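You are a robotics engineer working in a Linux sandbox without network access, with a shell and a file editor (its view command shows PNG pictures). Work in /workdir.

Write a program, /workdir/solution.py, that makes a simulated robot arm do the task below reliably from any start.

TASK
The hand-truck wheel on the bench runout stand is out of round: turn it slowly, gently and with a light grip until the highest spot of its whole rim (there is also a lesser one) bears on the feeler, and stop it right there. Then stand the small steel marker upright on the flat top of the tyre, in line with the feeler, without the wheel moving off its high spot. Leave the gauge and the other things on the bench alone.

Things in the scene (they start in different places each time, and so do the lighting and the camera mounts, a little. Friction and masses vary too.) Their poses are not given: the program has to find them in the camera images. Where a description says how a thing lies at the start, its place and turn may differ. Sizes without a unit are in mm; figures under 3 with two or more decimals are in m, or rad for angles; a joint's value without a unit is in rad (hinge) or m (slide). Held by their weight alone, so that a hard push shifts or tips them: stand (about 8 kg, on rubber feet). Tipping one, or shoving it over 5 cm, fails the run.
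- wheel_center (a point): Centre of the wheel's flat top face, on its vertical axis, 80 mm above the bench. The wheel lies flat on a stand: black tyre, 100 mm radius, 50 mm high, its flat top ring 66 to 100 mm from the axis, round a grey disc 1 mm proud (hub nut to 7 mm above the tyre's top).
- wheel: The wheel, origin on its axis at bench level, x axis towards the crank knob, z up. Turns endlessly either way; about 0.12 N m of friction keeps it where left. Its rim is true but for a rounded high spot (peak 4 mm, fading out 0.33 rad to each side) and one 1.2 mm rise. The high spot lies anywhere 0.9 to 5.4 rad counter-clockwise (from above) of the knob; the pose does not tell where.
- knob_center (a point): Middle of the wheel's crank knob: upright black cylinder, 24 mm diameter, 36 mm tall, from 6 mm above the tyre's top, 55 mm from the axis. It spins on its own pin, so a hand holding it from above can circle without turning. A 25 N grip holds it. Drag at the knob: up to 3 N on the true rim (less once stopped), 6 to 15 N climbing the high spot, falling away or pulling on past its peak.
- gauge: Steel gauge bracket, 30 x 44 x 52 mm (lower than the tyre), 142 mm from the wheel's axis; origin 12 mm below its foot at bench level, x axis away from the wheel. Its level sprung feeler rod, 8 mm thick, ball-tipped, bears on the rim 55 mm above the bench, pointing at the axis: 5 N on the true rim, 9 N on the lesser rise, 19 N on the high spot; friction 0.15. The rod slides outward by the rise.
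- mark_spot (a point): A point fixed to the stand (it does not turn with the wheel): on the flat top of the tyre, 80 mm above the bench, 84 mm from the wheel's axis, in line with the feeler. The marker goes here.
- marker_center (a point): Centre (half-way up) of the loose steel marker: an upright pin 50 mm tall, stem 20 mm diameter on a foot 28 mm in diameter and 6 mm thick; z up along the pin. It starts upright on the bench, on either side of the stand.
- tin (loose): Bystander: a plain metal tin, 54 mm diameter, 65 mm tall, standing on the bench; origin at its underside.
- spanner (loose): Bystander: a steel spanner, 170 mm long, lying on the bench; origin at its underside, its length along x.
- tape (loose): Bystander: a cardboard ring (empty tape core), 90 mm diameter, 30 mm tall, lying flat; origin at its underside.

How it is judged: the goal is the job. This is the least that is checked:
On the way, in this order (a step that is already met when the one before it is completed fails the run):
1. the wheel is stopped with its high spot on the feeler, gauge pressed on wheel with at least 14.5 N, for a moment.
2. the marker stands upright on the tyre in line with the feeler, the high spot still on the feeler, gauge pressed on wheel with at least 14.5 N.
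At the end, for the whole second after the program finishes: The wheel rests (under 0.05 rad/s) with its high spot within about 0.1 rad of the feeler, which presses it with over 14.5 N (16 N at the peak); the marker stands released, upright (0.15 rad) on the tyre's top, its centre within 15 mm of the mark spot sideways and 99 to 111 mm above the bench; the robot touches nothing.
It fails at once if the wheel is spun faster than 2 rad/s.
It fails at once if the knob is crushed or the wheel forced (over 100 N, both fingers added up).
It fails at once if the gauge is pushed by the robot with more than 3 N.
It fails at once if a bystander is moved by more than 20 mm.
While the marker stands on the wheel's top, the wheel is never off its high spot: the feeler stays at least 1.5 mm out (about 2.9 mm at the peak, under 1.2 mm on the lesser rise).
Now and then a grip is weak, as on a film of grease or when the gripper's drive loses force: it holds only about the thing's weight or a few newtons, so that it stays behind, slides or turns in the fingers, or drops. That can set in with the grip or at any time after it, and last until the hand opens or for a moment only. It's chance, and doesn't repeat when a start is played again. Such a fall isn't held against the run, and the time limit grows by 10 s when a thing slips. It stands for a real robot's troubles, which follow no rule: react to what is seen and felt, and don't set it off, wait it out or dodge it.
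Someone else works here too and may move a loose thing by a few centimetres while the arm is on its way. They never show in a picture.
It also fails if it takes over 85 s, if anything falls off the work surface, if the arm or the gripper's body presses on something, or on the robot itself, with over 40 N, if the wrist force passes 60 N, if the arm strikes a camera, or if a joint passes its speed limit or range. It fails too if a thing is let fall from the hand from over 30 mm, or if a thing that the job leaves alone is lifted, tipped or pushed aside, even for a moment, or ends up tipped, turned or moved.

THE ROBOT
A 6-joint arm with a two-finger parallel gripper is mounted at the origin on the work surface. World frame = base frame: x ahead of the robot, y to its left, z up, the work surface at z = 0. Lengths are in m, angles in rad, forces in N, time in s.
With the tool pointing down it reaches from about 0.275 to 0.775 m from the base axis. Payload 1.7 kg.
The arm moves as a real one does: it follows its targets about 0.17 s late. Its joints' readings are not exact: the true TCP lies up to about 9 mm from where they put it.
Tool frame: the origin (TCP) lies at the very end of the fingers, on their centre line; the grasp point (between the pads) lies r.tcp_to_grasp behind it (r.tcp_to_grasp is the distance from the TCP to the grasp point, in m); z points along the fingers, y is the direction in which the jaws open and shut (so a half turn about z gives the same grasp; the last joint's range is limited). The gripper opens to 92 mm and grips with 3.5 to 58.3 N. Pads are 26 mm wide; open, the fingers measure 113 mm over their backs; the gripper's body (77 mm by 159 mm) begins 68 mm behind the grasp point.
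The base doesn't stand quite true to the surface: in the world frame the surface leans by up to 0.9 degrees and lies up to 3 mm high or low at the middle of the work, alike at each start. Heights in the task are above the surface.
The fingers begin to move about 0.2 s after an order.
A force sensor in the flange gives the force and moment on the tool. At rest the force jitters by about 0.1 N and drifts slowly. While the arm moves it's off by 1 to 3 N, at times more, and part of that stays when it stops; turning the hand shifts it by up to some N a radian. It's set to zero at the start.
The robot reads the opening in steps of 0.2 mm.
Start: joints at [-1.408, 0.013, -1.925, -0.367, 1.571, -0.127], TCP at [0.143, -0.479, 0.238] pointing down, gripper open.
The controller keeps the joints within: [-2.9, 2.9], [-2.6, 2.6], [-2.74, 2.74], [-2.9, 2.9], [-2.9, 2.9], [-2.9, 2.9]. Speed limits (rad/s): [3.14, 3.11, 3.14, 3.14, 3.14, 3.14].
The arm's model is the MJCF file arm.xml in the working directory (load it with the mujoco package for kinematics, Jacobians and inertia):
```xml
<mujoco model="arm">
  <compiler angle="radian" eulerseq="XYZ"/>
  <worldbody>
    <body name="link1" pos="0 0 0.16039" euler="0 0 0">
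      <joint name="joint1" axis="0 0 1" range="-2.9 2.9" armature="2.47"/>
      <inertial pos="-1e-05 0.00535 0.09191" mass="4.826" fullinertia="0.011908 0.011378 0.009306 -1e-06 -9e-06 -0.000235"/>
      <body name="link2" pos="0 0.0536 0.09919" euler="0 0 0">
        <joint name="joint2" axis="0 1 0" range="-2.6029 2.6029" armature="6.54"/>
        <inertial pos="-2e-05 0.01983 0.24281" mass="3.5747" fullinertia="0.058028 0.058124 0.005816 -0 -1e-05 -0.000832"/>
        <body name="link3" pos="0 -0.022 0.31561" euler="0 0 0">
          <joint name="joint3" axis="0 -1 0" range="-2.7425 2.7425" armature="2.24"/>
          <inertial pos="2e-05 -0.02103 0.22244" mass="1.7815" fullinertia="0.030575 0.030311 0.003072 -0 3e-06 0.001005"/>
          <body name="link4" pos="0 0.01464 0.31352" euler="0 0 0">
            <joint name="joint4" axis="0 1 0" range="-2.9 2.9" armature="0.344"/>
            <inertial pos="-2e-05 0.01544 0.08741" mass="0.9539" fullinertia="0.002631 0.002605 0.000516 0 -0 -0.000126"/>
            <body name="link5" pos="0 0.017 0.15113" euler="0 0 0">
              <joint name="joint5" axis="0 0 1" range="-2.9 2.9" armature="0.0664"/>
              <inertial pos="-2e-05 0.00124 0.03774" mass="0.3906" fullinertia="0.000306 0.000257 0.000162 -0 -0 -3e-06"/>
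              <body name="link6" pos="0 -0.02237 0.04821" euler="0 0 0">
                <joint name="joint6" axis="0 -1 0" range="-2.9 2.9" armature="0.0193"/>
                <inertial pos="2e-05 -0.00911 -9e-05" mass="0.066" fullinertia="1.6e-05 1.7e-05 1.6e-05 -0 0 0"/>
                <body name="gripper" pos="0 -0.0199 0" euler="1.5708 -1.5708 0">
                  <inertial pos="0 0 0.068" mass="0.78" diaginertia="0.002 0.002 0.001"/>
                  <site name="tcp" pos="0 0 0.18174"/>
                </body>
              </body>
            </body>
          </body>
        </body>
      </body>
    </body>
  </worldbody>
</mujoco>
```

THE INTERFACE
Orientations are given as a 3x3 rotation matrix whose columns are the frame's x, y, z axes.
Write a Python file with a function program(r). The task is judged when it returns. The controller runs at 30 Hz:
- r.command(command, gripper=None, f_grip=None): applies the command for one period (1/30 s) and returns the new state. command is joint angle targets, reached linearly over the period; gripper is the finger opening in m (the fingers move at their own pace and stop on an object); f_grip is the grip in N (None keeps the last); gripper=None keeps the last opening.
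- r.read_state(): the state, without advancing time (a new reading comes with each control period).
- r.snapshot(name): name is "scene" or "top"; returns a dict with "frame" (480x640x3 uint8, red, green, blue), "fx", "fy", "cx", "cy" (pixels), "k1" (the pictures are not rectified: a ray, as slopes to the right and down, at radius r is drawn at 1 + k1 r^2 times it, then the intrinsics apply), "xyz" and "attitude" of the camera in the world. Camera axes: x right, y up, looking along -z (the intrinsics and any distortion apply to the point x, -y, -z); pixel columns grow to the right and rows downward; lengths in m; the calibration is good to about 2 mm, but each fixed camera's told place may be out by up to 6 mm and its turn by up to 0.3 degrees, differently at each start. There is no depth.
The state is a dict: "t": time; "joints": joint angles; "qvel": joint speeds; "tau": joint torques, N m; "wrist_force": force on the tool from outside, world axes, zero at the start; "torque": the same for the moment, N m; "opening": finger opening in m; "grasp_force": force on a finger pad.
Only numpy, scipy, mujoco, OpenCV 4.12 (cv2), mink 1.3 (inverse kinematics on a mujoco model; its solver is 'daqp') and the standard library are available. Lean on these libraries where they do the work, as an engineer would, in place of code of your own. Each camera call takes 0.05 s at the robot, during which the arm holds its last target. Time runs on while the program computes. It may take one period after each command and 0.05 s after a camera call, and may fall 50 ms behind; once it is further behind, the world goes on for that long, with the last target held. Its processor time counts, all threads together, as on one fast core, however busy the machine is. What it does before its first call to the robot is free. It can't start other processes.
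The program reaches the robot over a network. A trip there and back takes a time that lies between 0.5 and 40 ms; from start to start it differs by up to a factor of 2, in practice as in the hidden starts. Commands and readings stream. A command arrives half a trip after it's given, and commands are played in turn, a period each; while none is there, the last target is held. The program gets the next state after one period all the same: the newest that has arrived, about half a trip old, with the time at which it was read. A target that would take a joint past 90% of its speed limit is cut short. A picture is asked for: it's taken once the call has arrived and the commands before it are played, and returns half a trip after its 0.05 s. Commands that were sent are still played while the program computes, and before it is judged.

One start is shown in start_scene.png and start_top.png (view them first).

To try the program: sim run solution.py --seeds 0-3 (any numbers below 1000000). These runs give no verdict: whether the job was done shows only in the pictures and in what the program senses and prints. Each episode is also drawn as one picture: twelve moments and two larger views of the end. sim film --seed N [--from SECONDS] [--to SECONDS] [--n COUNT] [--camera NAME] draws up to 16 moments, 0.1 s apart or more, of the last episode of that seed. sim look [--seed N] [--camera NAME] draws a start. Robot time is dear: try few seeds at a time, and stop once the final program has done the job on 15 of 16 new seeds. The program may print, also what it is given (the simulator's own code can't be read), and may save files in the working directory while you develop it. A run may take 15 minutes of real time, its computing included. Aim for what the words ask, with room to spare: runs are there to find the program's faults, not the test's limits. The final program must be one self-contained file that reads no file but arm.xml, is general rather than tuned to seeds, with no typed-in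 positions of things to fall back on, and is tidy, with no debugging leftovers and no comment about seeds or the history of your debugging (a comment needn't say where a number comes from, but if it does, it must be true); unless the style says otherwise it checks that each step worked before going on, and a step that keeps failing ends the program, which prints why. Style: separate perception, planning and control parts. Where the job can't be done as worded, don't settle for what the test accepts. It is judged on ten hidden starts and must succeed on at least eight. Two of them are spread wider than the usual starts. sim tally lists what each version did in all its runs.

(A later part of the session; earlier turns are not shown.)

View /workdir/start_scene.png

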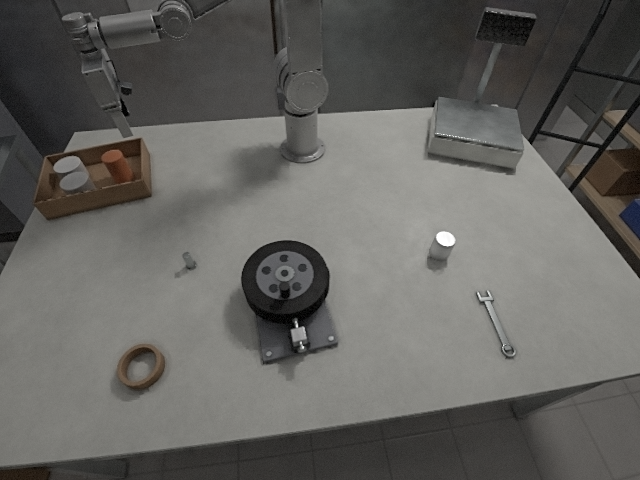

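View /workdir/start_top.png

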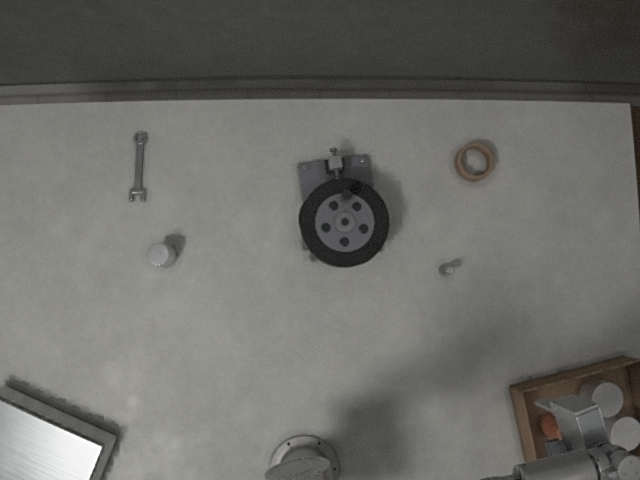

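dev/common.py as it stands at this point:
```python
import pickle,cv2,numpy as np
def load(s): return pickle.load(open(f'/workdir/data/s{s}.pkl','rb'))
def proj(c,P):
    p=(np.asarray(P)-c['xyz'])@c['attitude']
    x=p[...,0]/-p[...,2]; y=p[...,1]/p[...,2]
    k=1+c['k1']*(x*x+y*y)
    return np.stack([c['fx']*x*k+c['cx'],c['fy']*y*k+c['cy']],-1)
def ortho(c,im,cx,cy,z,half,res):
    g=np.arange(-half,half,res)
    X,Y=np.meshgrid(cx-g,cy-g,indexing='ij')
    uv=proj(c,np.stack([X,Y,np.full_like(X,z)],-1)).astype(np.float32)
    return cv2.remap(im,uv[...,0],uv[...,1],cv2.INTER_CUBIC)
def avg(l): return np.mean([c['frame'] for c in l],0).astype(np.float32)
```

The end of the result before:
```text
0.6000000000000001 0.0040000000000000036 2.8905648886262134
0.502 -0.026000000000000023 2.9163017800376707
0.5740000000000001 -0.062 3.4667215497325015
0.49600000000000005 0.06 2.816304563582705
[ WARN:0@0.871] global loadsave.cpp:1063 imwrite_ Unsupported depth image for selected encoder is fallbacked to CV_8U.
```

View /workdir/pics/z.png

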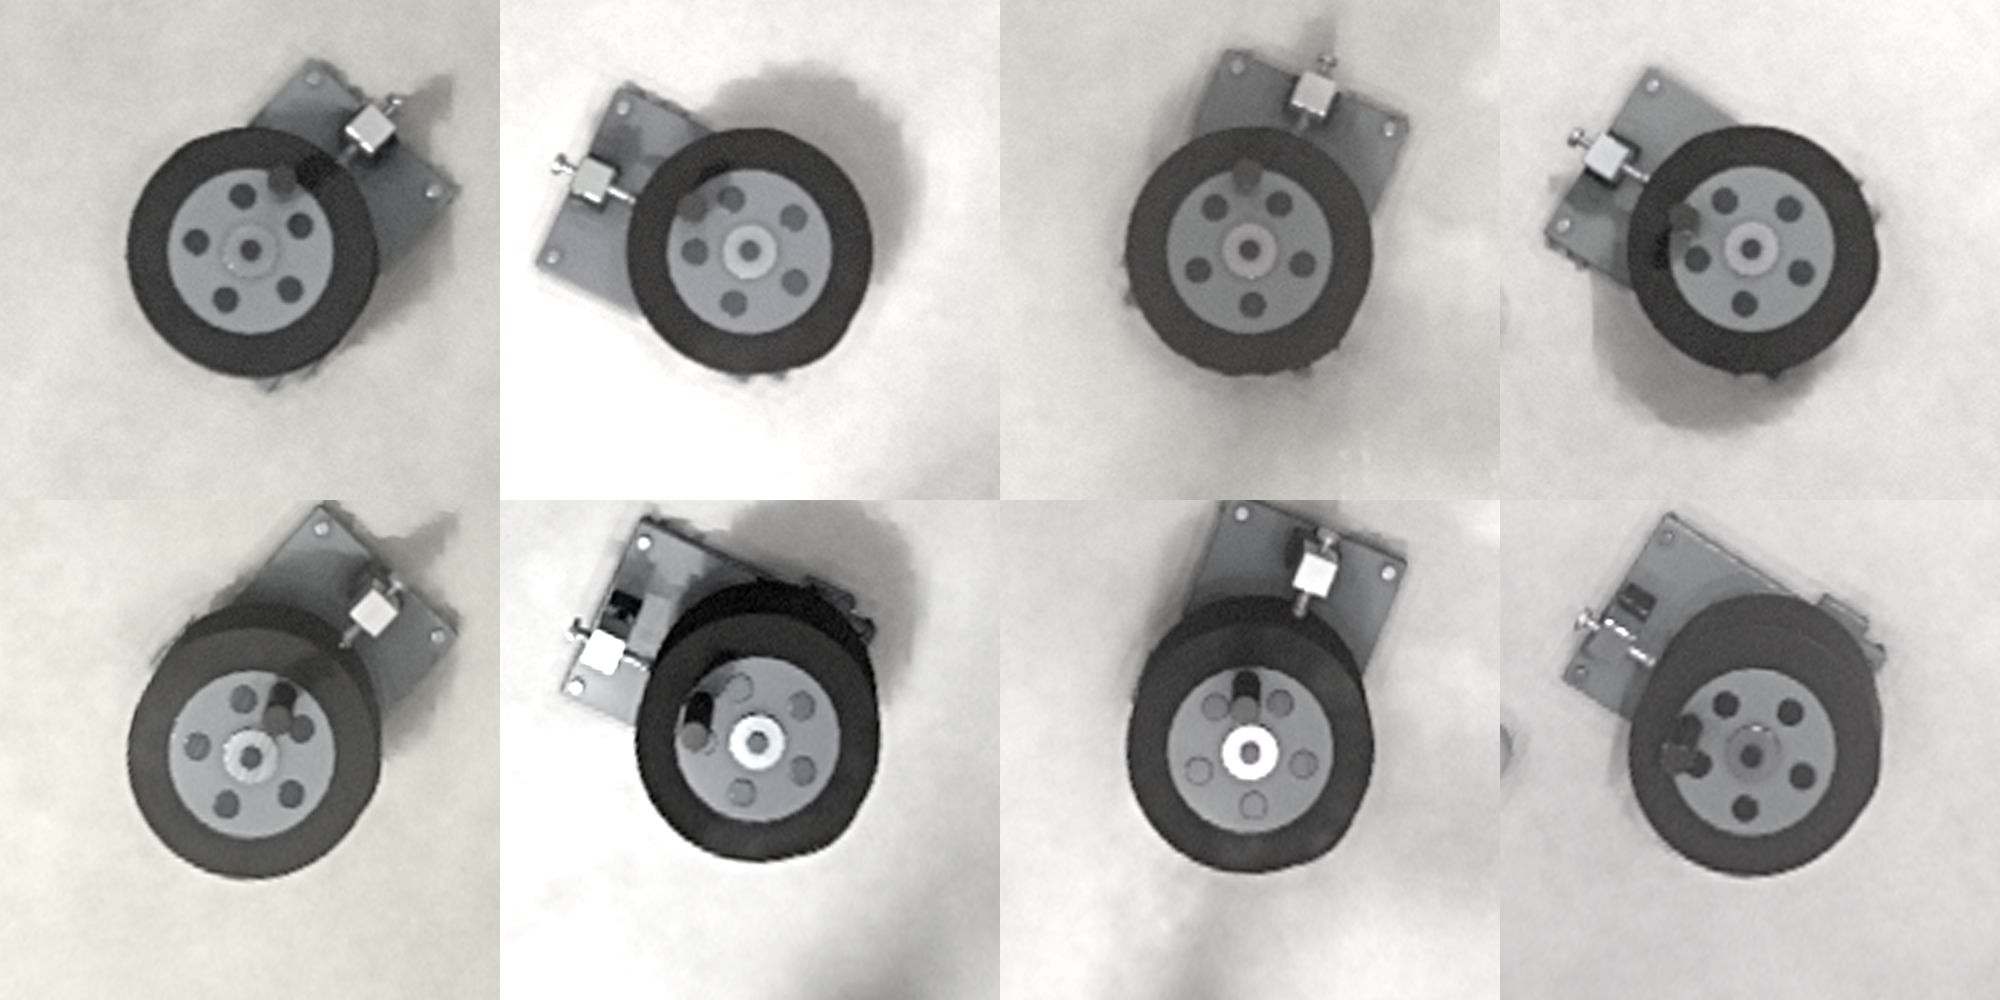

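```bash
cd /workdir; cat > dev/p1.py <<'E'
import sys; sys.path.insert(0,'dev')
from common import *
from scipy.optimize import least_squares
from scipy.ndimage import map_coordinates as mc
def samp(c,im,P):
    uv=proj(c,P); return mc(im,[uv[...,1],uv[...,0]],order=1,mode='nearest')
def polar(c,im,xy,z,rs,an):
    R,A=np.meshgrid(rs,an)
    return samp(c,im,np.stack([xy[0]+R*np.cos(A),xy[1]+R*np.sin(A),np.full_like(R,z)],-1))
def wheel(c,im):
    o=ortho(c,im,0.5,0,0.08,0.3,0.002)
    k=np.zeros((101,101),np.float32); cv2.circle(k,(50,50),49,1,-1); cv2.circle(k,(50,50),34,0,-1)
    f=cv2.filter2D(o,-1,k); i,j=np.unravel_index(f[:220].argmin(),f[:220].shape)
    xy=np.array([0.8-i*.002,0.3-j*.002]); an=np.arange(120)*np.pi/60
    for w in(.018,.006):
        rs=np.arange(.066-w,.066+w,.00025)
        p=polar(c,im,xy,.081,rs,an); g=cv2.GaussianBlur(np.gradient(p,axis=1),(0,0),4,sigmaY=.1)
        e=rs[g.argmin(1)]
        s=least_squares(lambda v:v[0]*np.cos(an)+v[1]*np.sin(an)+v[2]-e,[0,0,.066],loss='cauchy',f_scale=.0005).x
        xy=xy+s[:2]
    return xy,s[2]
if __name__=='__main__':
  rows=[];acc={'top':0,'scene':0}
  for s in range(20):
    d=load(s); o=[];row=[]
    for n in('top','scene'):
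        c=d[n][0]; im=avg(d[n]).mean(2); xy,r=wheel(c,im); o.append(xy); print(s,n,(xy*1e3).round(1),round(r*1e3,2),end='  ')
        row.append(polar(c,im,xy,.08,np.arange(.09,.11,.0003),np.arange(900)*2*np.pi/900).T[::-1])
    rows.append(np.hstack(row)); print(((o[1]-o[0])*1e3).round(1))
  cv2.imwrite('pics/z.png',np.clip(np.vstack(rows)*1.7,0,255).astype(np.uint8))
E
python dev/p1.py
```

View /workdir/pics/z.png

```text
0 top [599.1   3.8] 65.89  0 scene [597.4   2.8] 66.29  [-1.7 -1. ]
1 top [500.9 -25.2] 65.62  1 scene [511.7 -31.7] 65.6  [10.8 -6.5]
2 top [ 599.4 -110. ] 65.92  2 scene [ 595.1 -108.4] 65.83  [-4.2  1.6]
3 top [ 495.8 -133.1] 66.25  3 scene [ 499.1 -128.6] 66.01  [3.4 4.5]
4 top [570.7  23.8] 65.61  4 scene [568.8  23.5] 66.3  [-1.9 -0.3]
5 top [557.8 -27.2] 65.77  5 scene [559.9 -29.4] 66.31  [ 2.1 -2.2]
6 top [573.4 -61.2] 65.86  6 scene [575.2 -61.9] 66.05  [ 1.7 -0.7]
7 top [562.7  48.6] 66.02  7 scene [562.6  52.2] 66.26  [-0.1  3.6]
8 top [514.1  81.7] 66.01  8 scene [523.5  82.1] 65.7  [9.4 0.4]
9 top [605.8 -32.5] 65.73  9 scene [599.5 -34.4] 65.88  [-6.4 -1.9]
10 top [489.7 -96.6] 65.75  10 scene [495.3 -94.8] 65.97  [5.6 1.8]
11 top [612.5 -87. ] 65.54  11 scene [620.3 -92.3] 65.55  [ 7.8 -5.3]
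12 top [511.4 -12.2] 65.85  12 scene [518.6 -18.6] 65.49  [ 7.2 -6.3]
13 top [603.5 162.8] 65.89  13 scene [596.6 156.3] 65.76  [-6.9 -6.5]
14 top [497.  59.] 65.89  14 scene [495.5  58. ] 66.19  [-1.5 -0.9]
15 top [581.  -24.8] 65.58  15 scene [582.8 -24.8] 65.46  [1.7 0. ]
16 top [528.9  27.1] 65.85  16 scene [541.5  33.9] 65.63  [12.6  6.8]
17 top [530.6  48.9] 65.72  17 scene [541.   45.6] 65.87  [10.5 -3.3]
18 top [574.2  40.8] 65.84  18 scene [579.6  40.9] 65.58  [5.4 0.1]
19 top [480.6 113.1] 65.76  19 scene [472.3 110.8] 66.68  [-8.3 -2.3]
```

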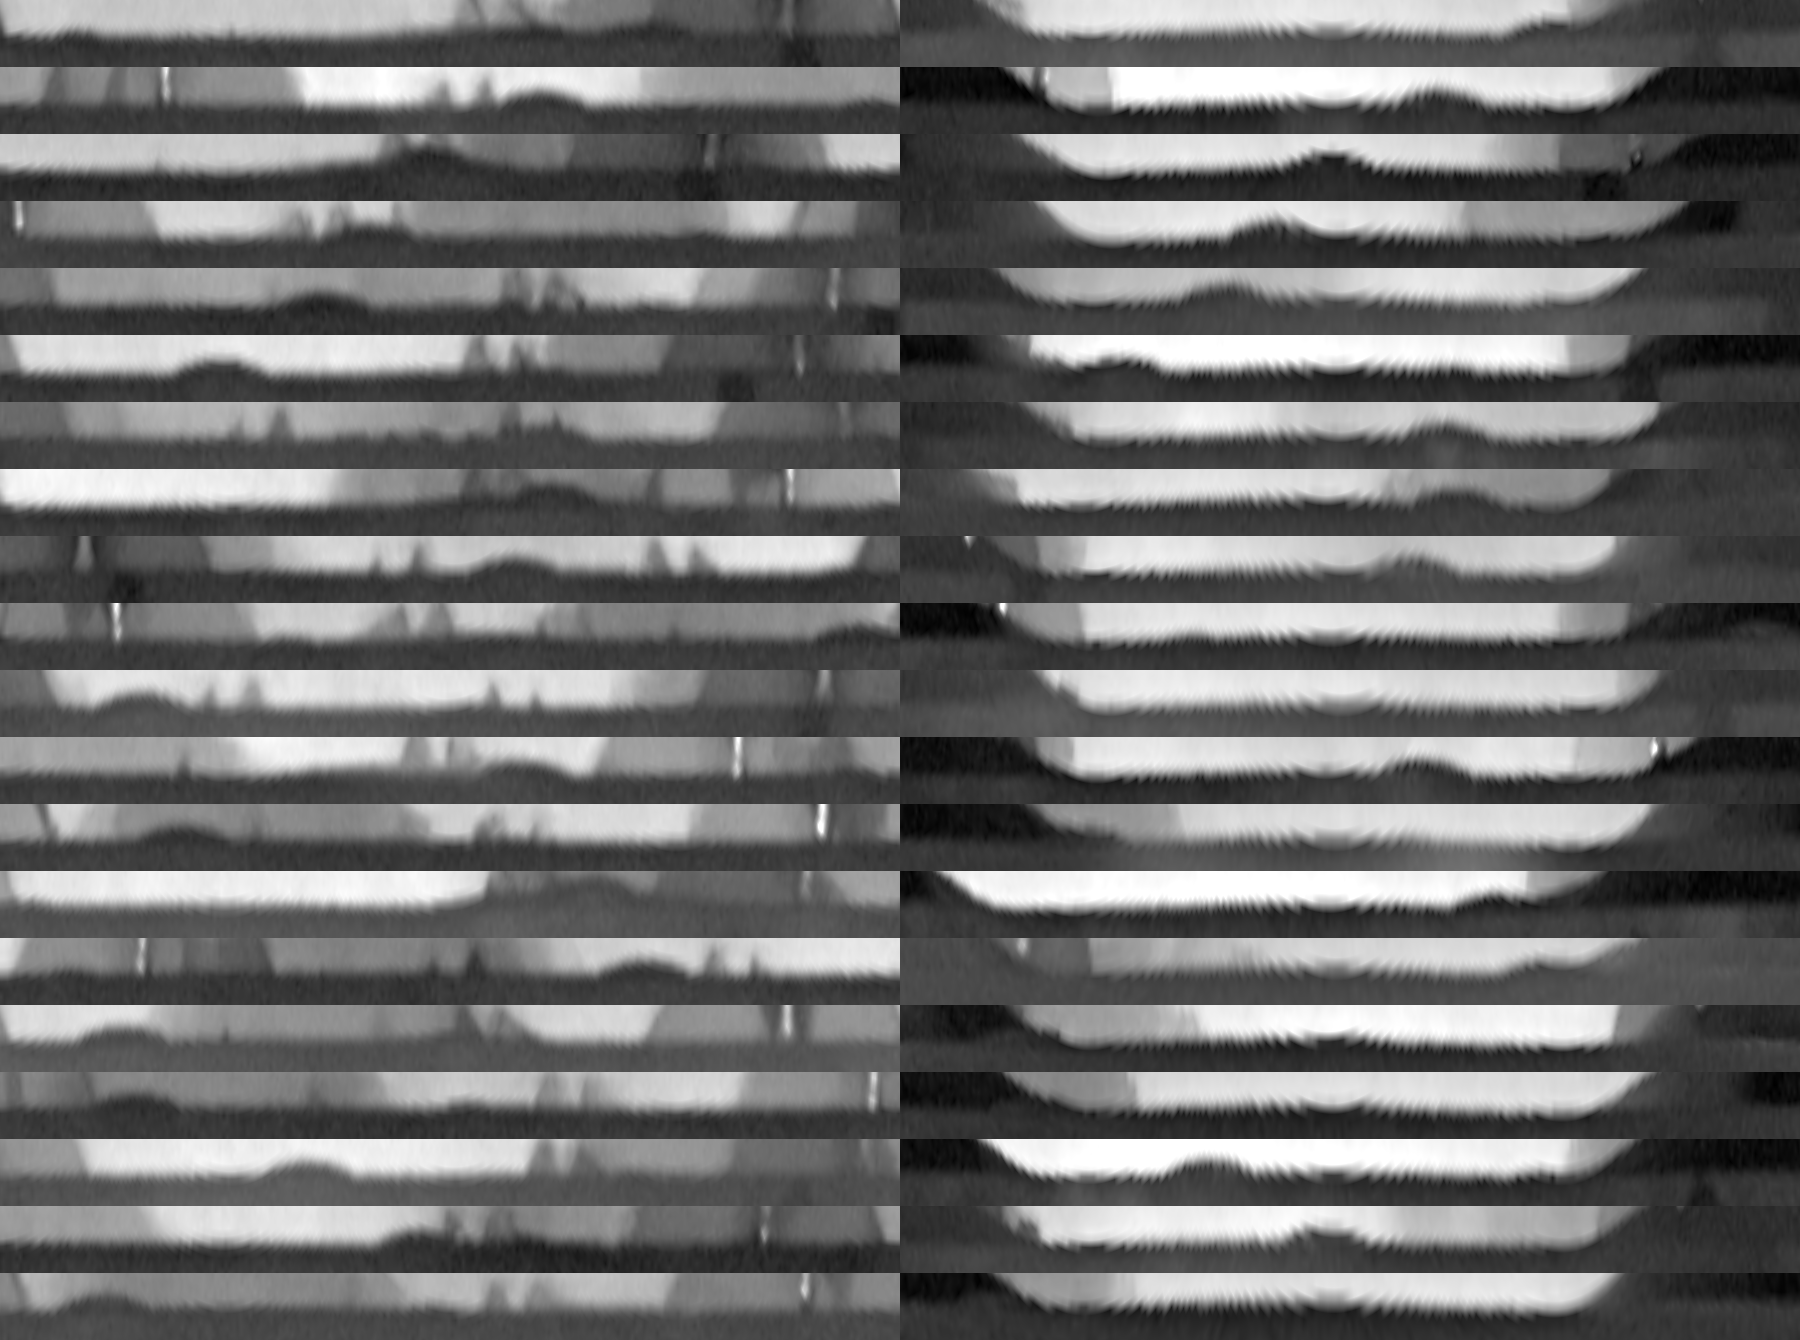

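```bash
cd /workdir; cat > dev/p2.py <<'E'
from p1 import *
acc={}
for s in range(20):
    d=load(s); c=d['top'][0]; im=avg(d['top']).mean(2); xy,r=wheel(c,im)
    an=np.arange(1440)*2*np.pi/1440
    def frame(a,U,V,z):
        a=np.asarray(a)[...,None]
        X=xy[0]+U*np.cos(a)-V*np.sin(a); return np.stack([X,xy[1]+U*np.sin(a)+V*np.cos(a),X*0+z],-1)
    t=np.linspace(-.012,.012,9); e=.002; sc=0
    for U,V,du,dv in((.142+t,t*0+.015,0,e),(.142+t,t*0-.015,0,e),(t*0+.127,t,e,0),(t*0+.157,t,e,0)):
        sc=sc+np.abs((samp(c,im,frame(an,U+du,V+dv,.064))-samp(c,im,frame(an,U-du,V-dv,.064))).mean(1))**.5
    a=an[sc.argmax()]; print(s,a)
    U,V=np.meshgrid(np.arange(.2,-.12,-.0005),np.arange(.12,-.12,-.0005),indexing='ij')
    for z in(.012,.055,.064):
        acc[z]=acc.get(z,0)+samp(c,im,frame(a,U.ravel(),V.ravel(),z)).reshape(U.shape)/20
o=np.clip(np.hstack(list(acc.values()))*1.8,0,255).astype(np.uint8)
cv2.imwrite('pics/z.png',o)
E
python dev/p2.py
```

View /workdir/pics/z.png

```text
0 5.523967082562053
1 1.1388273369263
2 4.996004983833768
3 0.1090830782496456
4 5.8468529941810035
5 5.585053606381854
6 5.894849548610848
7 5.532693728822025
8 0.5934119456780721
9 0.7853981633974483
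10 5.750859885321315
11 5.174901232163187
12 5.750859885321315
13 5.6635934227216
14 1.0035643198967394
15 5.5108771131720955
16 6.1173790282401255
17 6.043202535030366
18 5.371250773012549
19 5.650503453331642
```

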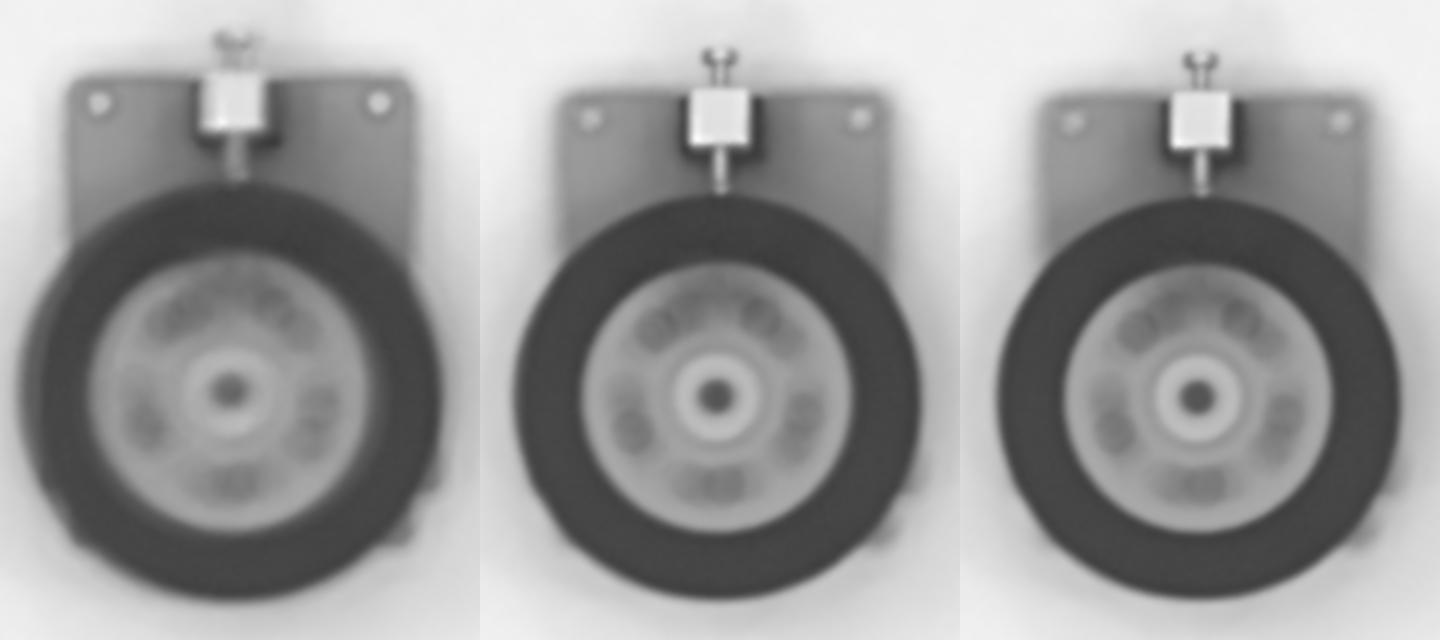

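```bash
cd /workdir; cat > dev/a_head.py <<'E'
"""Turn a wheel until its high spot bears on the feeler, then stand the marker on the tyre.

Perception  finds the wheel, its knob, its high spot, the gauge and the marker in the pictures.
Planning    turns those into hand poses and paths.
Control     moves the arm and the fingers, guided by the wrist force.
The job     strings the steps together, checks each one and retries those that fail.
"""
from dataclasses import dataclass

import cv2
import mink
import mujoco
import numpy as np
from scipy import ndimage
from scipy.optimize import least_squares, minimize
from scipy.spatial.transform import Rotation

# Sizes of the things (m, rad); heights are above the bench.
TYRE_R, TYRE_TOP, TYRE_BOTTOM = 0.100, 0.080, 0.030
DISC_R, DISC_TOP = 0.066, 0.081
HOLE_ORBIT, HOLE_R = 0.043, 0.010
KNOB_ORBIT, KNOB_R, KNOB_BOTTOM, KNOB_TOP = 0.055, 0.012, 0.086, 0.122
SPOT_RISE, SPOT_HALF_WIDTH = 0.004, 0.33
GAUGE_ORBIT, GAUGE_HALF, GAUGE_TOP = 0.141, 0.015, 0.064
PLATE_END, PLATE_HALF, PLATE_TOP = 0.161, 0.085, 0.012
MARK_ORBIT = 0.084
STEM_R, FOOT_R, FOOT_TOP, MARKER_TOP = 0.010, 0.014, 0.006, 0.050

REACH_MIN, REACH_MAX = 0.275, 0.775
PERIOD = 1 / 30
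UP = np.array([0.0, 0.0, 1.0])


class StepFailed(Exception):
    """A step did not do what it should; the message says why."""


def wrap(angle):
    return (angle + np.pi) % (2 * np.pi) - np.pi


def heading(angle):
    """Level unit vector(s) at the given angle(s) from the x axis."""
    angle = np.asarray(angle, float)
    return np.stack([np.cos(angle), np.sin(angle), np.zeros_like(angle)], -1)


def bearing(vector):
    return np.arctan2(vector[..., 1], vector[..., 0])


def unit(vector):
    return vector / (np.linalg.norm(vector, axis=-1, keepdims=True) + 1e-12)


E
cat > dev/b_perc.py <<'E'
# ---------------------------------------------------------------------------- perception

class View:
    """The mean of a few pictures from one camera, addressed by points in the world."""

    def __init__(self, shots, shift=0.0):
        self.cal = shots[0]
        self.origin = self.cal["xyz"] + shift
        self.grey = np.mean([s["frame"] for s in shots], axis=(0, 3), dtype=np.float32)
        log = cv2.GaussianBlur(np.log(self.grey + 20), (0, 0), 0.6)
        self.slope = cv2.merge([cv2.Sobel(log, -1, 1, 0) / 8, cv2.Sobel(log, -1, 0, 1) / 8])

    def pixels(self, points):
        cal = self.cal
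        local = (points - self.origin) @ cal["attitude"]
        x, y = -local[..., 0] / local[..., 2], local[..., 1] / local[..., 2]
        bend = 1 + cal["k1"] * (x * x + y * y)
        return np.stack([cal["fx"] * x * bend + cal["cx"], cal["fy"] * y * bend + cal["cy"]], -1)

    @staticmethod
    def _sample(image, pixels):
        grid = pixels.reshape(-1, pixels.shape[-2], 2).astype(np.float32)
        values = cv2.remap(image, grid, None, cv2.INTER_LINEAR, borderMode=cv2.BORDER_REPLICATE)
        return values.reshape(pixels.shape[:-1] + image.shape[2:])

    def brightness(self, points):
        return self._sample(self.grey, self.pixels(points))

    def outline_match(self, points, tangents, faint):
        """How well edges in the picture follow an outline (points on the last axis but one).

        From 1 (sharp edges along all of it) over 0 to -1 (edges across it). Edges count
        half at a relative change in brightness of `faint` per pixel.
        """
        pixels = self.pixels(points)
        along = unit(self.pixels(points + 0.001 * tangents) - pixels)
        slope = self._sample(self.slope, pixels)
        across = np.abs(slope[..., 0] * along[..., 1] - slope[..., 1] * along[..., 0])
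        lengthwise = np.abs(np.sum(slope * along, -1))
        return np.mean((across - lengthwise) / (np.linalg.norm(slope, axis=-1) + faint), -1)

    def edge_radii(self, centres, angles, radii, sign):
        """Radius of the strongest step up (sign 1) or down (-1) on each ray from a centre."""
        rays = centres[..., None, :] + radii[:, None] * heading(angles)[:, None]
        steps = ndimage.gaussian_filter1d(self.brightness(rays), 0.001 / (radii[1] - radii[0]),
                                          order=1, mode="nearest")
        return radii[np.argmax(sign * steps, axis=1)]


@dataclass
class Wheel:
    """The wheel as seen; the angles are bearings from its axis."""
    axis: np.ndarray    # at bench level
    feeler: float
    knob: float
    spot_lead: float    # from the knob counter-clockwise to the high spot

    @property
    def turn_left(self):
        """The shortest turn that brings the high spot onto the feeler."""
        return wrap(self.feeler - self.knob - self.spot_lead)


def level_grid(xs, ys, z=0.0):
    return np.stack(np.broadcast_arrays(xs[:, None], ys[None, :], z), -1)


def within_reach(points, margin=0.0):
    distance = np.linalg.norm(points[..., :2], axis=-1)
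    return (distance > REACH_MIN - margin) & (distance < REACH_MAX + margin)


def find_tyre(view):
    """Rough place of the wheel's axis: a dark ring with brighter things in and around it."""
    step = 0.004
    grid = level_grid(np.arange(0.1, 0.95, step), np.arange(-0.7, 0.7, step), TYRE_TOP)
    picture = np.log(view.brightness(grid) + 20)
    offsets = np.arange(-32, 33) * step
    radius = np.hypot(offsets[:, None], offsets[None, :])

    def ring_mean(inner, outer):
        ring = ((radius > inner) & (radius < outer)).astype(np.float32)
        return cv2.filter2D(picture, -1, ring / ring.sum())

    tyre = ring_mean(DISC_R + step, TYRE_R - step)
    contrast = np.minimum(ring_mean(0, DISC_R - step), ring_mean(TYRE_R + step, 0.125)) - tyre
    contrast[~within_reach(grid)] = 0
    if contrast.max() < 0.15:
        raise StepFailed("no wheel in the picture")
    return grid.reshape(-1, 3)[contrast.argmax()] * [1, 1, 0]


def fit_axis(view, axis):
    """The wheel's axis, from a circle fitted to the edge of the grey disc."""
    angles = np.linspace(0, 2 * np.pi, 120, endpoint=False)
    rays = heading(angles)[:, :2]
    for span in (0.022, 0.010, 0.005):
        radii = np.arange(DISC_R - span, DISC_R + span, 0.0002)
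        edge = view.edge_radii(axis + DISC_TOP * UP, angles, radii, -1)
        fit = least_squares(lambda v: 1e3 * (rays @ v + DISC_R - edge), [0, 0], loss="cauchy")
        axis = axis + [*fit.x, 0]
    if np.mean(np.abs(fit.fun) < 1.5) < 0.6:
        raise StepFailed("the wheel's disc is not clearly in view")
    return axis


def best_angle(score, centre=0.0, span=np.pi, step=0.005):
    angles = centre + np.arange(-span, span, step)
    return wrap(angles[np.argmax(ndimage.gaussian_filter1d(score(angles), 0.01 / step))])


def turned(points, angles):
    """The points turned about z by each of the angles."""
    matrices = Rotation.from_euler("z", angles[:, None]).as_matrix()
    return np.einsum("aij,pj->api", matrices, points)


def line(start, end, count):
    start, end = np.array(start, float), np.array(end, float)
    points = start + np.linspace(0.1, 0.9, count)[:, None] * (end - start)
    return points, np.tile(unit(end - start), (count, 1))


def circle(centre, radius, count):
    angles = np.linspace(0, 2 * np.pi, count, endpoint=False)
    return centre + radius * heading(angles), heading(angles + np.pi / 2)


def turned_match(views, axis, parts, angles):
    """Match of an outline, given in a frame on the wheel's axis, at each angle of that frame."""
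    points, tangents = (turned(np.concatenate(p), angles) for p in zip(*parts))
    return sum(view.outline_match(axis + points, tangents, 0.06) for view in views)


def find_feeler(views, axis):
    """Bearing of the feeler, from the outlines of the gauge's top and of the stand's plate."""
    near, far = GAUGE_ORBIT - GAUGE_HALF, GAUGE_ORBIT + GAUGE_HALF
    gauge = [line((x, -GAUGE_HALF, GAUGE_TOP), (x, GAUGE_HALF, GAUGE_TOP), 8) for x in (near, far)]
    gauge += [line((near, y, GAUGE_TOP), (far, y, GAUGE_TOP), 12) for y in (-GAUGE_HALF, GAUGE_HALF)]
    plate = [line((0.08, y, PLATE_TOP), (PLATE_END, y, PLATE_TOP), 8)
             for y in (-PLATE_HALF, PLATE_HALF)]
    plate.append(line((PLATE_END, -PLATE_HALF, PLATE_TOP), (PLATE_END, PLATE_HALF, PLATE_TOP), 12))
    rough = best_angle(lambda a: turned_match(views, axis, gauge + plate, a), step=0.01)
    return best_angle(lambda a: turned_match(views, axis, gauge, a), rough, 0.06, 0.002)


def find_knob(views, axis):
    """Bearing of the knob: it stands midway between two of the disc's five holes."""
    pitch = 2 * np.pi / 5
    holes = [circle(HOLE_ORBIT * heading((k + 0.5) * pitch) + DISC_TOP * UP, HOLE_R, 16)
             for k in range(5)]
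    phase = best_angle(lambda a: turned_match(views, axis, holes, a), span=0.6 * pitch)
    choices = phase + pitch * np.arange(5)
    body = np.concatenate([circle(np.array([KNOB_ORBIT, 0, z]), 0.6 * KNOB_R, 8)[0]
                           for z in np.linspace(KNOB_BOTTOM, KNOB_TOP, 4)])
    light = sum(np.log(view.brightness(axis + turned(body, choices)) + 20).mean(-1) for view in views)
    return wrap(choices[np.argmin(light)])


def find_high_spot(view, axis):
    """Bearing of the highest spot of the whole rim, from the tyre's outline seen from above."""
    angles = np.linspace(0, 2 * np.pi, 360, endpoint=False)
    rays = heading(angles)
    wall_shows = rays @ (view.origin - axis) > TYRE_R
    centres = axis + np.where(wall_shows, TYRE_BOTTOM, TYRE_TOP)[:, None] * UP
    rim = 1e3 * (view.edge_radii(centres, angles, np.arange(0.095, 0.109, 0.0001), 1) - TYRE_R)
    basis = rays + UP
    rise = least_squares(lambda v: rim - basis @ v, np.zeros(3), loss="cauchy", f_scale=0.3).fun

    def gain(spots):
        shape = 1e3 * SPOT_RISE * np.maximum(
            0, 1 - (wrap(angles - spots[:, None]) / SPOT_HALF_WIDTH) ** 2)
        return np.sum(np.log1p(2 * rise ** 2) - np.log1p(2 * (rise - shape) ** 2), -1)

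    spot = best_angle(gain)
    if gain(np.array([spot]))[0] < 10:
        raise StepFailed("no high spot shows on the rim")
    return spot


def upright_marker_match(view, bases):
    """Match of the outline of the marker, standing upright on each of the given points."""
    away = unit((bases - view.origin) * [1, 1, 0])[..., None, :]
    side = np.cross(UP, away)
    points, tangents = [], []
    for radius, z, angles in ((STEM_R, MARKER_TOP, np.linspace(-2.6, 2.6, 11)),
                              (FOOT_R, FOOT_TOP / 2, np.linspace(1.3, 2 * np.pi - 1.3, 11))):
        cos, sin = np.cos(angles)[:, None], np.sin(angles)[:, None]
        points.append(radius * (cos * away + sin * side) + z * UP)
        tangents.append(cos * side - sin * away)
    for sign in (-1, 1):
        points.append(sign * STEM_R * side + np.linspace(0.022, 0.046, 4)[:, None] * UP)
        tangents.append(np.broadcast_to(UP, points[-1].shape))
    return view.outline_match(bases[..., None, :] + np.concatenate(points, -2),
                              np.concatenate(tangents, -2), 0.02)


E
cat > dev/p3.py <<'E'
import time,sys
from common import load
exec(open('/workdir/dev/a_head.py').read()+open('/workdir/dev/b_perc.py').read())
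for s in range(int(sys.argv[1])):
    d=load(s); t=time.process_time()
    T,S=View(d['top']),View(d['scene'])
    a=fit_axis(T,find_tyre(T)); b=fit_axis(S,a); S.origin=S.origin+a-b
    f=[find_feeler(v,a) for v in([T,S],[T],[S])]; k=[find_knob(v,a) for v in([T,S],[T],[S])]
    h=[find_high_spot(v,a) for v in [T]+[View([x]) for x in d['top']]]
    t1=time.process_time()-t
    g=level_grid(np.arange(.1,.8,.0025),np.arange(-.7,.7,.0025))
    ms=[np.array([upright_marker_match(v,r) for r in g]) for v in(T,S)]
    m=sum(ndimage.maximum_filter(x,3) for x in ms); m[~within_reach(g)]=0; m[np.linalg.norm(g-a,axis=-1)<.12]=0
    o=''
    for _ in range(3):
        i=np.unravel_index(m.argmax(),m.shape); o+=f' | {g[i][:2].round(3)} {m[i]:.2f}'
        if _==0:
            sl=np.s_[i[0]-3:i[0]+4,i[1]-3:i[1]+4]; o+=str([(round(float(x[sl].max()),2)) for x in ms])
        m[np.linalg.norm(g-g[i],axis=-1)<.03]=0
    print(s,'f',np.round(f,3),'k',np.round(k,3),'h',np.round(h,3),'lead %.2f'%((h[0]-k[0])%6.283),'%.2f'%t1,o)
E
cd dev; python p3.py 20
```

```text
0 f [-0.756 -0.762 -0.746] k [-0.474 -0.474 -0.469] h [-1.747 -1.752 -1.722 -1.757] lead 5.01 0.59  | [0.465 0.467] 0.64[0.32, 0.38] | [ 0.708 -0.093] 0.55 | [ 0.17  -0.505] 0.54
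1 f [1.138 1.138 1.138] k [0.963 0.968 0.953] h [-2.517 -2.522 -2.517 -2.517] lead 2.80 0.35  | [0.528 0.402] 0.86[0.44, 0.42] | [0.565 0.1  ] 0.57 | [0.503 0.095] 0.51
2 f [-1.28  -1.288 -1.272] k [-1.191 -1.191 -1.186] h [3.013 3.023 2.993 3.038] lead 4.20 0.30  | [0.43  0.432] 0.91[0.3, 0.7] | [ 0.63  -0.248] 0.55 | [ 0.173 -0.503] 0.48
3 f [0.106 0.11  0.104] k [-0.259 -0.259 -0.259] h [2.598 2.593 2.593 2.593] lead 2.86 0.30  | [0.52  0.332] 1.01[0.28, 0.73] | [ 0.63  -0.045] 0.63 | [ 0.625 -0.115] 0.61
4 f [-0.434 -0.44  -0.428] k [-0.339 -0.339 -0.339] h [2.253 2.258 2.253 2.253] lead 2.59 0.40  | [0.458 0.355] 1.06[0.44, 0.61] | [ 0.678 -0.043] 0.62 | [ 0.68  -0.083] 0.53
5 f [-0.688 -0.7   -0.678] k [-1.091 -1.096 -1.091] h [1.528 1.528 1.533 1.528] lead 2.62 0.40  | [ 0.493 -0.268] 1.11[0.45, 0.66] | [ 0.673 -0.12 ] 0.62 | [0.623 0.422] 0.59
6 f [-0.386 -0.388 -0.38 ] k [0.051 0.051 0.131] h [-2.497 -2.492 -2.497 -2.497] lead 3.74 0.39  | [ 0.538 -0.33 ] 0.98[0.46, 0.51] | [ 0.713 -0.115] 0.60 | [ 0.17  -0.513] 0.53
7 f [-0.752 -0.754 -0.752] k [-0.931 -0.931 -0.931] h [-2.422 -2.417 -2.427 -2.407] lead 4.79 0.40  | [0.445 0.41 ] 1.15[0.5, 0.66] | [ 0.673 -0.048] 0.60 | [ 0.103 -0.695] 0.54
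8 f [0.592 0.592 0.59 ] k [0.928 0.923 0.933] h [-2.717 -2.717 -2.712 -2.717] lead 2.64 0.39  | [ 0.35  -0.403] 0.74[0.4, 0.38] | [0.695 0.335] 0.65 | [0.678 0.105] 0.61
9 f [0.784 0.786 0.782] k [0.978 0.973 0.983] h [-0.277 -0.277 -0.277 -0.272] lead 5.03 0.47  | [ 0.59  -0.243] 1.09[0.53, 0.56] | [0.72 0.05] 0.51 | [ 0.183 -0.5  ] 0.51
10 f [-0.53  -0.534 -0.528] k [-0.519 -0.524 -0.519] h [0.998 0.998 0.998 0.998] lead 1.52 0.33  | [0.498 0.305] 0.75[0.37, 0.38] | [ 0.615 -0.17 ] 0.62 | [ 0.16  -0.498] 0.49
11 f [-1.102 -1.11  -1.096] k [-1.421 -1.421 -1.426] h [-2.607 -2.612 -2.607 -2.602] lead 5.10 0.35  | [ 0.44  -0.413] 0.76[0.38, 0.38] | [ 0.73  -0.168] 0.68 | [ 0.663 -0.225] 0.56
12 f [-0.532 -0.536 -0.526] k [-0.669 -0.666 -0.669] h [1.268 1.268 1.273 1.268] lead 1.94 0.34  | [0.593 0.325] 0.91[0.4, 0.51] | [0.67  0.355] 0.65 | [ 0.638 -0.068] 0.60
13 f [-0.614 -0.622 -0.61 ] k [-0.996 -0.996 -0.996] h [-2.182 -2.147 -2.182 -2.187] lead 5.10 0.53  | [0.56  0.435] 0.83[0.35, 0.48] | [0.725 0.08 ] 0.64 | [0.68  0.017] 0.55
14 f [0.994 1.004 0.984] k [1.133 1.128 1.133] h [-1.782 -1.782 -1.787 -1.777] lead 3.37 0.40  | [ 0.523 -0.418] 0.95[0.32, 0.63] | [0.638 0.145] 0.61 | [0.538 0.207] 0.61
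15 f [-0.774 -0.778 -0.77 ] k [-0.711 -0.711 -0.711] h [0.853 0.853 0.858 0.853] lead 1.56 0.34  | [ 0.538 -0.265] 0.92[0.35, 0.64] | [ 0.685 -0.13 ] 0.68 | [ 0.63  -0.183] 0.59
16 f [-0.166 -0.168 -0.166] k [-0.054 -0.054 -0.054] h [0.933 0.928 0.933 0.933] lead 0.99 0.31  | [0.393 0.267] 1.05[0.42, 0.63] | [0.673 0.007] 0.61 | [ 0.658 -0.065] 0.61
17 f [-0.234 -0.238 -0.23 ] k [-0.489 -0.494 -0.489] h [2.143 2.143 2.143 2.143] lead 2.63 0.34  | [ 0.523 -0.338] 1.08[0.49, 0.59] | [0.67 0.01] 0.65 | [0.623 0.435] 0.55
18 f [-0.908 -0.912 -0.904] k [-0.484 -0.484 -0.484] h [2.948 2.953 2.943 2.948] lead 3.43 0.36  | [ 0.385 -0.345] 1.09[0.45, 0.64] | [ 0.683 -0.083] 0.57 | [ 0.603 -0.123] 0.56
19 f [-0.63  -0.636 -0.624] k [-0.619 -0.619 -0.619] h [0.718 0.718 0.718 0.718] lead 1.34 0.36  | [ 0.34  -0.258] 0.89[0.23, 0.67] | [ 0.555 -0.038] 0.66 | [0.605 0.03 ] 0.53
```

```bash
cd /workdir/dev; cat > p4.py <<'E'
from common import load
exec(open('/workdir/dev/a_head.py').read()+open('/workdir/dev/b_perc.py').read())
M=[(.465,.467),(.528,.402),(.43,.432),(.52,.332),(.458,.355),(.493,-.268),(.538,-.33),(.445,.41),(.35,-.403),(.59,-.243),(.498,.305),(.44,-.413),(.593,.325),(.56,.435),(.523,-.418),(.538,-.265),(.393,.267),(.523,-.338),(.385,-.345),(.34,-.258)]
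tiles=[];G=[]
for s in range(20):
    d=load(s)
    T,S=View(d['top']),View(d['scene'])
    a=fit_axis(T,find_tyre(T)); b=fit_axis(S,a); S.origin=S.origin+a-b
    f=find_feeler([T,S],a)
    def cost(v):
        o,z,hw,hl,aa=v
        g=[line((x,-hw,z),(x,hw,z),8) for x in(o-hl,o+hl)]+[line((o-hl,y,z),(o+hl,y,z),8) for y in(-hw,hw)]
        return -turned_match([T,S],a,g,np.array([aa]))[0]
    x0=np.array([.141,.066,.015,.015,f]);G.append(minimize(cost,x0,method='Nelder-Mead',options=dict(initial_simplex=x0+np.vstack([np.zeros(5),np.diag([.002,.003,.001,.001,.01])]))).x)
    t=[];ps=[]
    for v in(T,S):
        g=level_grid(M[s][0]+np.arange(-.012,.012,.0005),M[s][1]+np.arange(-.012,.012,.0005)).reshape(-1,3)
        p=g[upright_marker_match(v,g).argmax()]; ps.append(p)
        c=v.pixels(p+.025*UP).round().astype(int)
        im=cv2.resize(v.grey[c[1]-16:c[1]+16,c[0]-16:c[0]+16],None,fx=7,fy=7,interpolation=cv2.INTER_CUBIC)
        im=cv2.cvtColor(np.clip(im*1.5,0,255).astype(np.uint8),cv2.COLOR_GRAY2BGR)
        for P in (circle(p+.05*UP,.01,12)[0],circle(p+.003*UP,.014,12)[0]):
            for q in (v.pixels(P)-c+16.5)*7: cv2.circle(im,tuple(q.astype(int)),1,(0,0,255),-1)
        t.append(im)
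    print(s,((ps[1]-ps[0])*1e3).round(1))
    tiles.append(np.hstack(t))
print(np.median(G,0),np.std(G,0))
cv2.imwrite('../pics/z.png',np.vstack([np.hstack(tiles[i:i+4]) for i in range(0,20,4)]))
E
python p4.py
```

View /workdir/pics/z.png

```text
0 [-10.    7.5   0. ]
1 [-3.  -3.5  0. ]
2 [-9.5  1.   0. ]
3 [-2.5 -3.5  0. ]
4 [-4.   4.5  0. ]
5 [-1. -6.  0.]
6 [4.5 0.5 0. ]
7 [-2.5  2.5  0. ]
8 [ -5.5 -14.5   0. ]
9 [ 4.5 -1.5  0. ]
10 [-4.  0.  0.]
11 [0. 2. 0.]
12 [-3.  0.  0.]
13 [-1.  -3.5  0. ]
14 [4.  3.5 0. ]
15 [  7.  -10.5   0. ]
16 [-6.   1.5  0. ]
17 [0.  0.5 0. ]
18 [3.  3.5 0. ]
19 [-6.  3.  0.]
[ 0.14105418  0.0609226   0.01367883  0.01342664 -0.53652127] [6.79064696e-04 1.76378500e-03 3.30017453e-04 7.67852156e-04
 6.73305371e-01]
```

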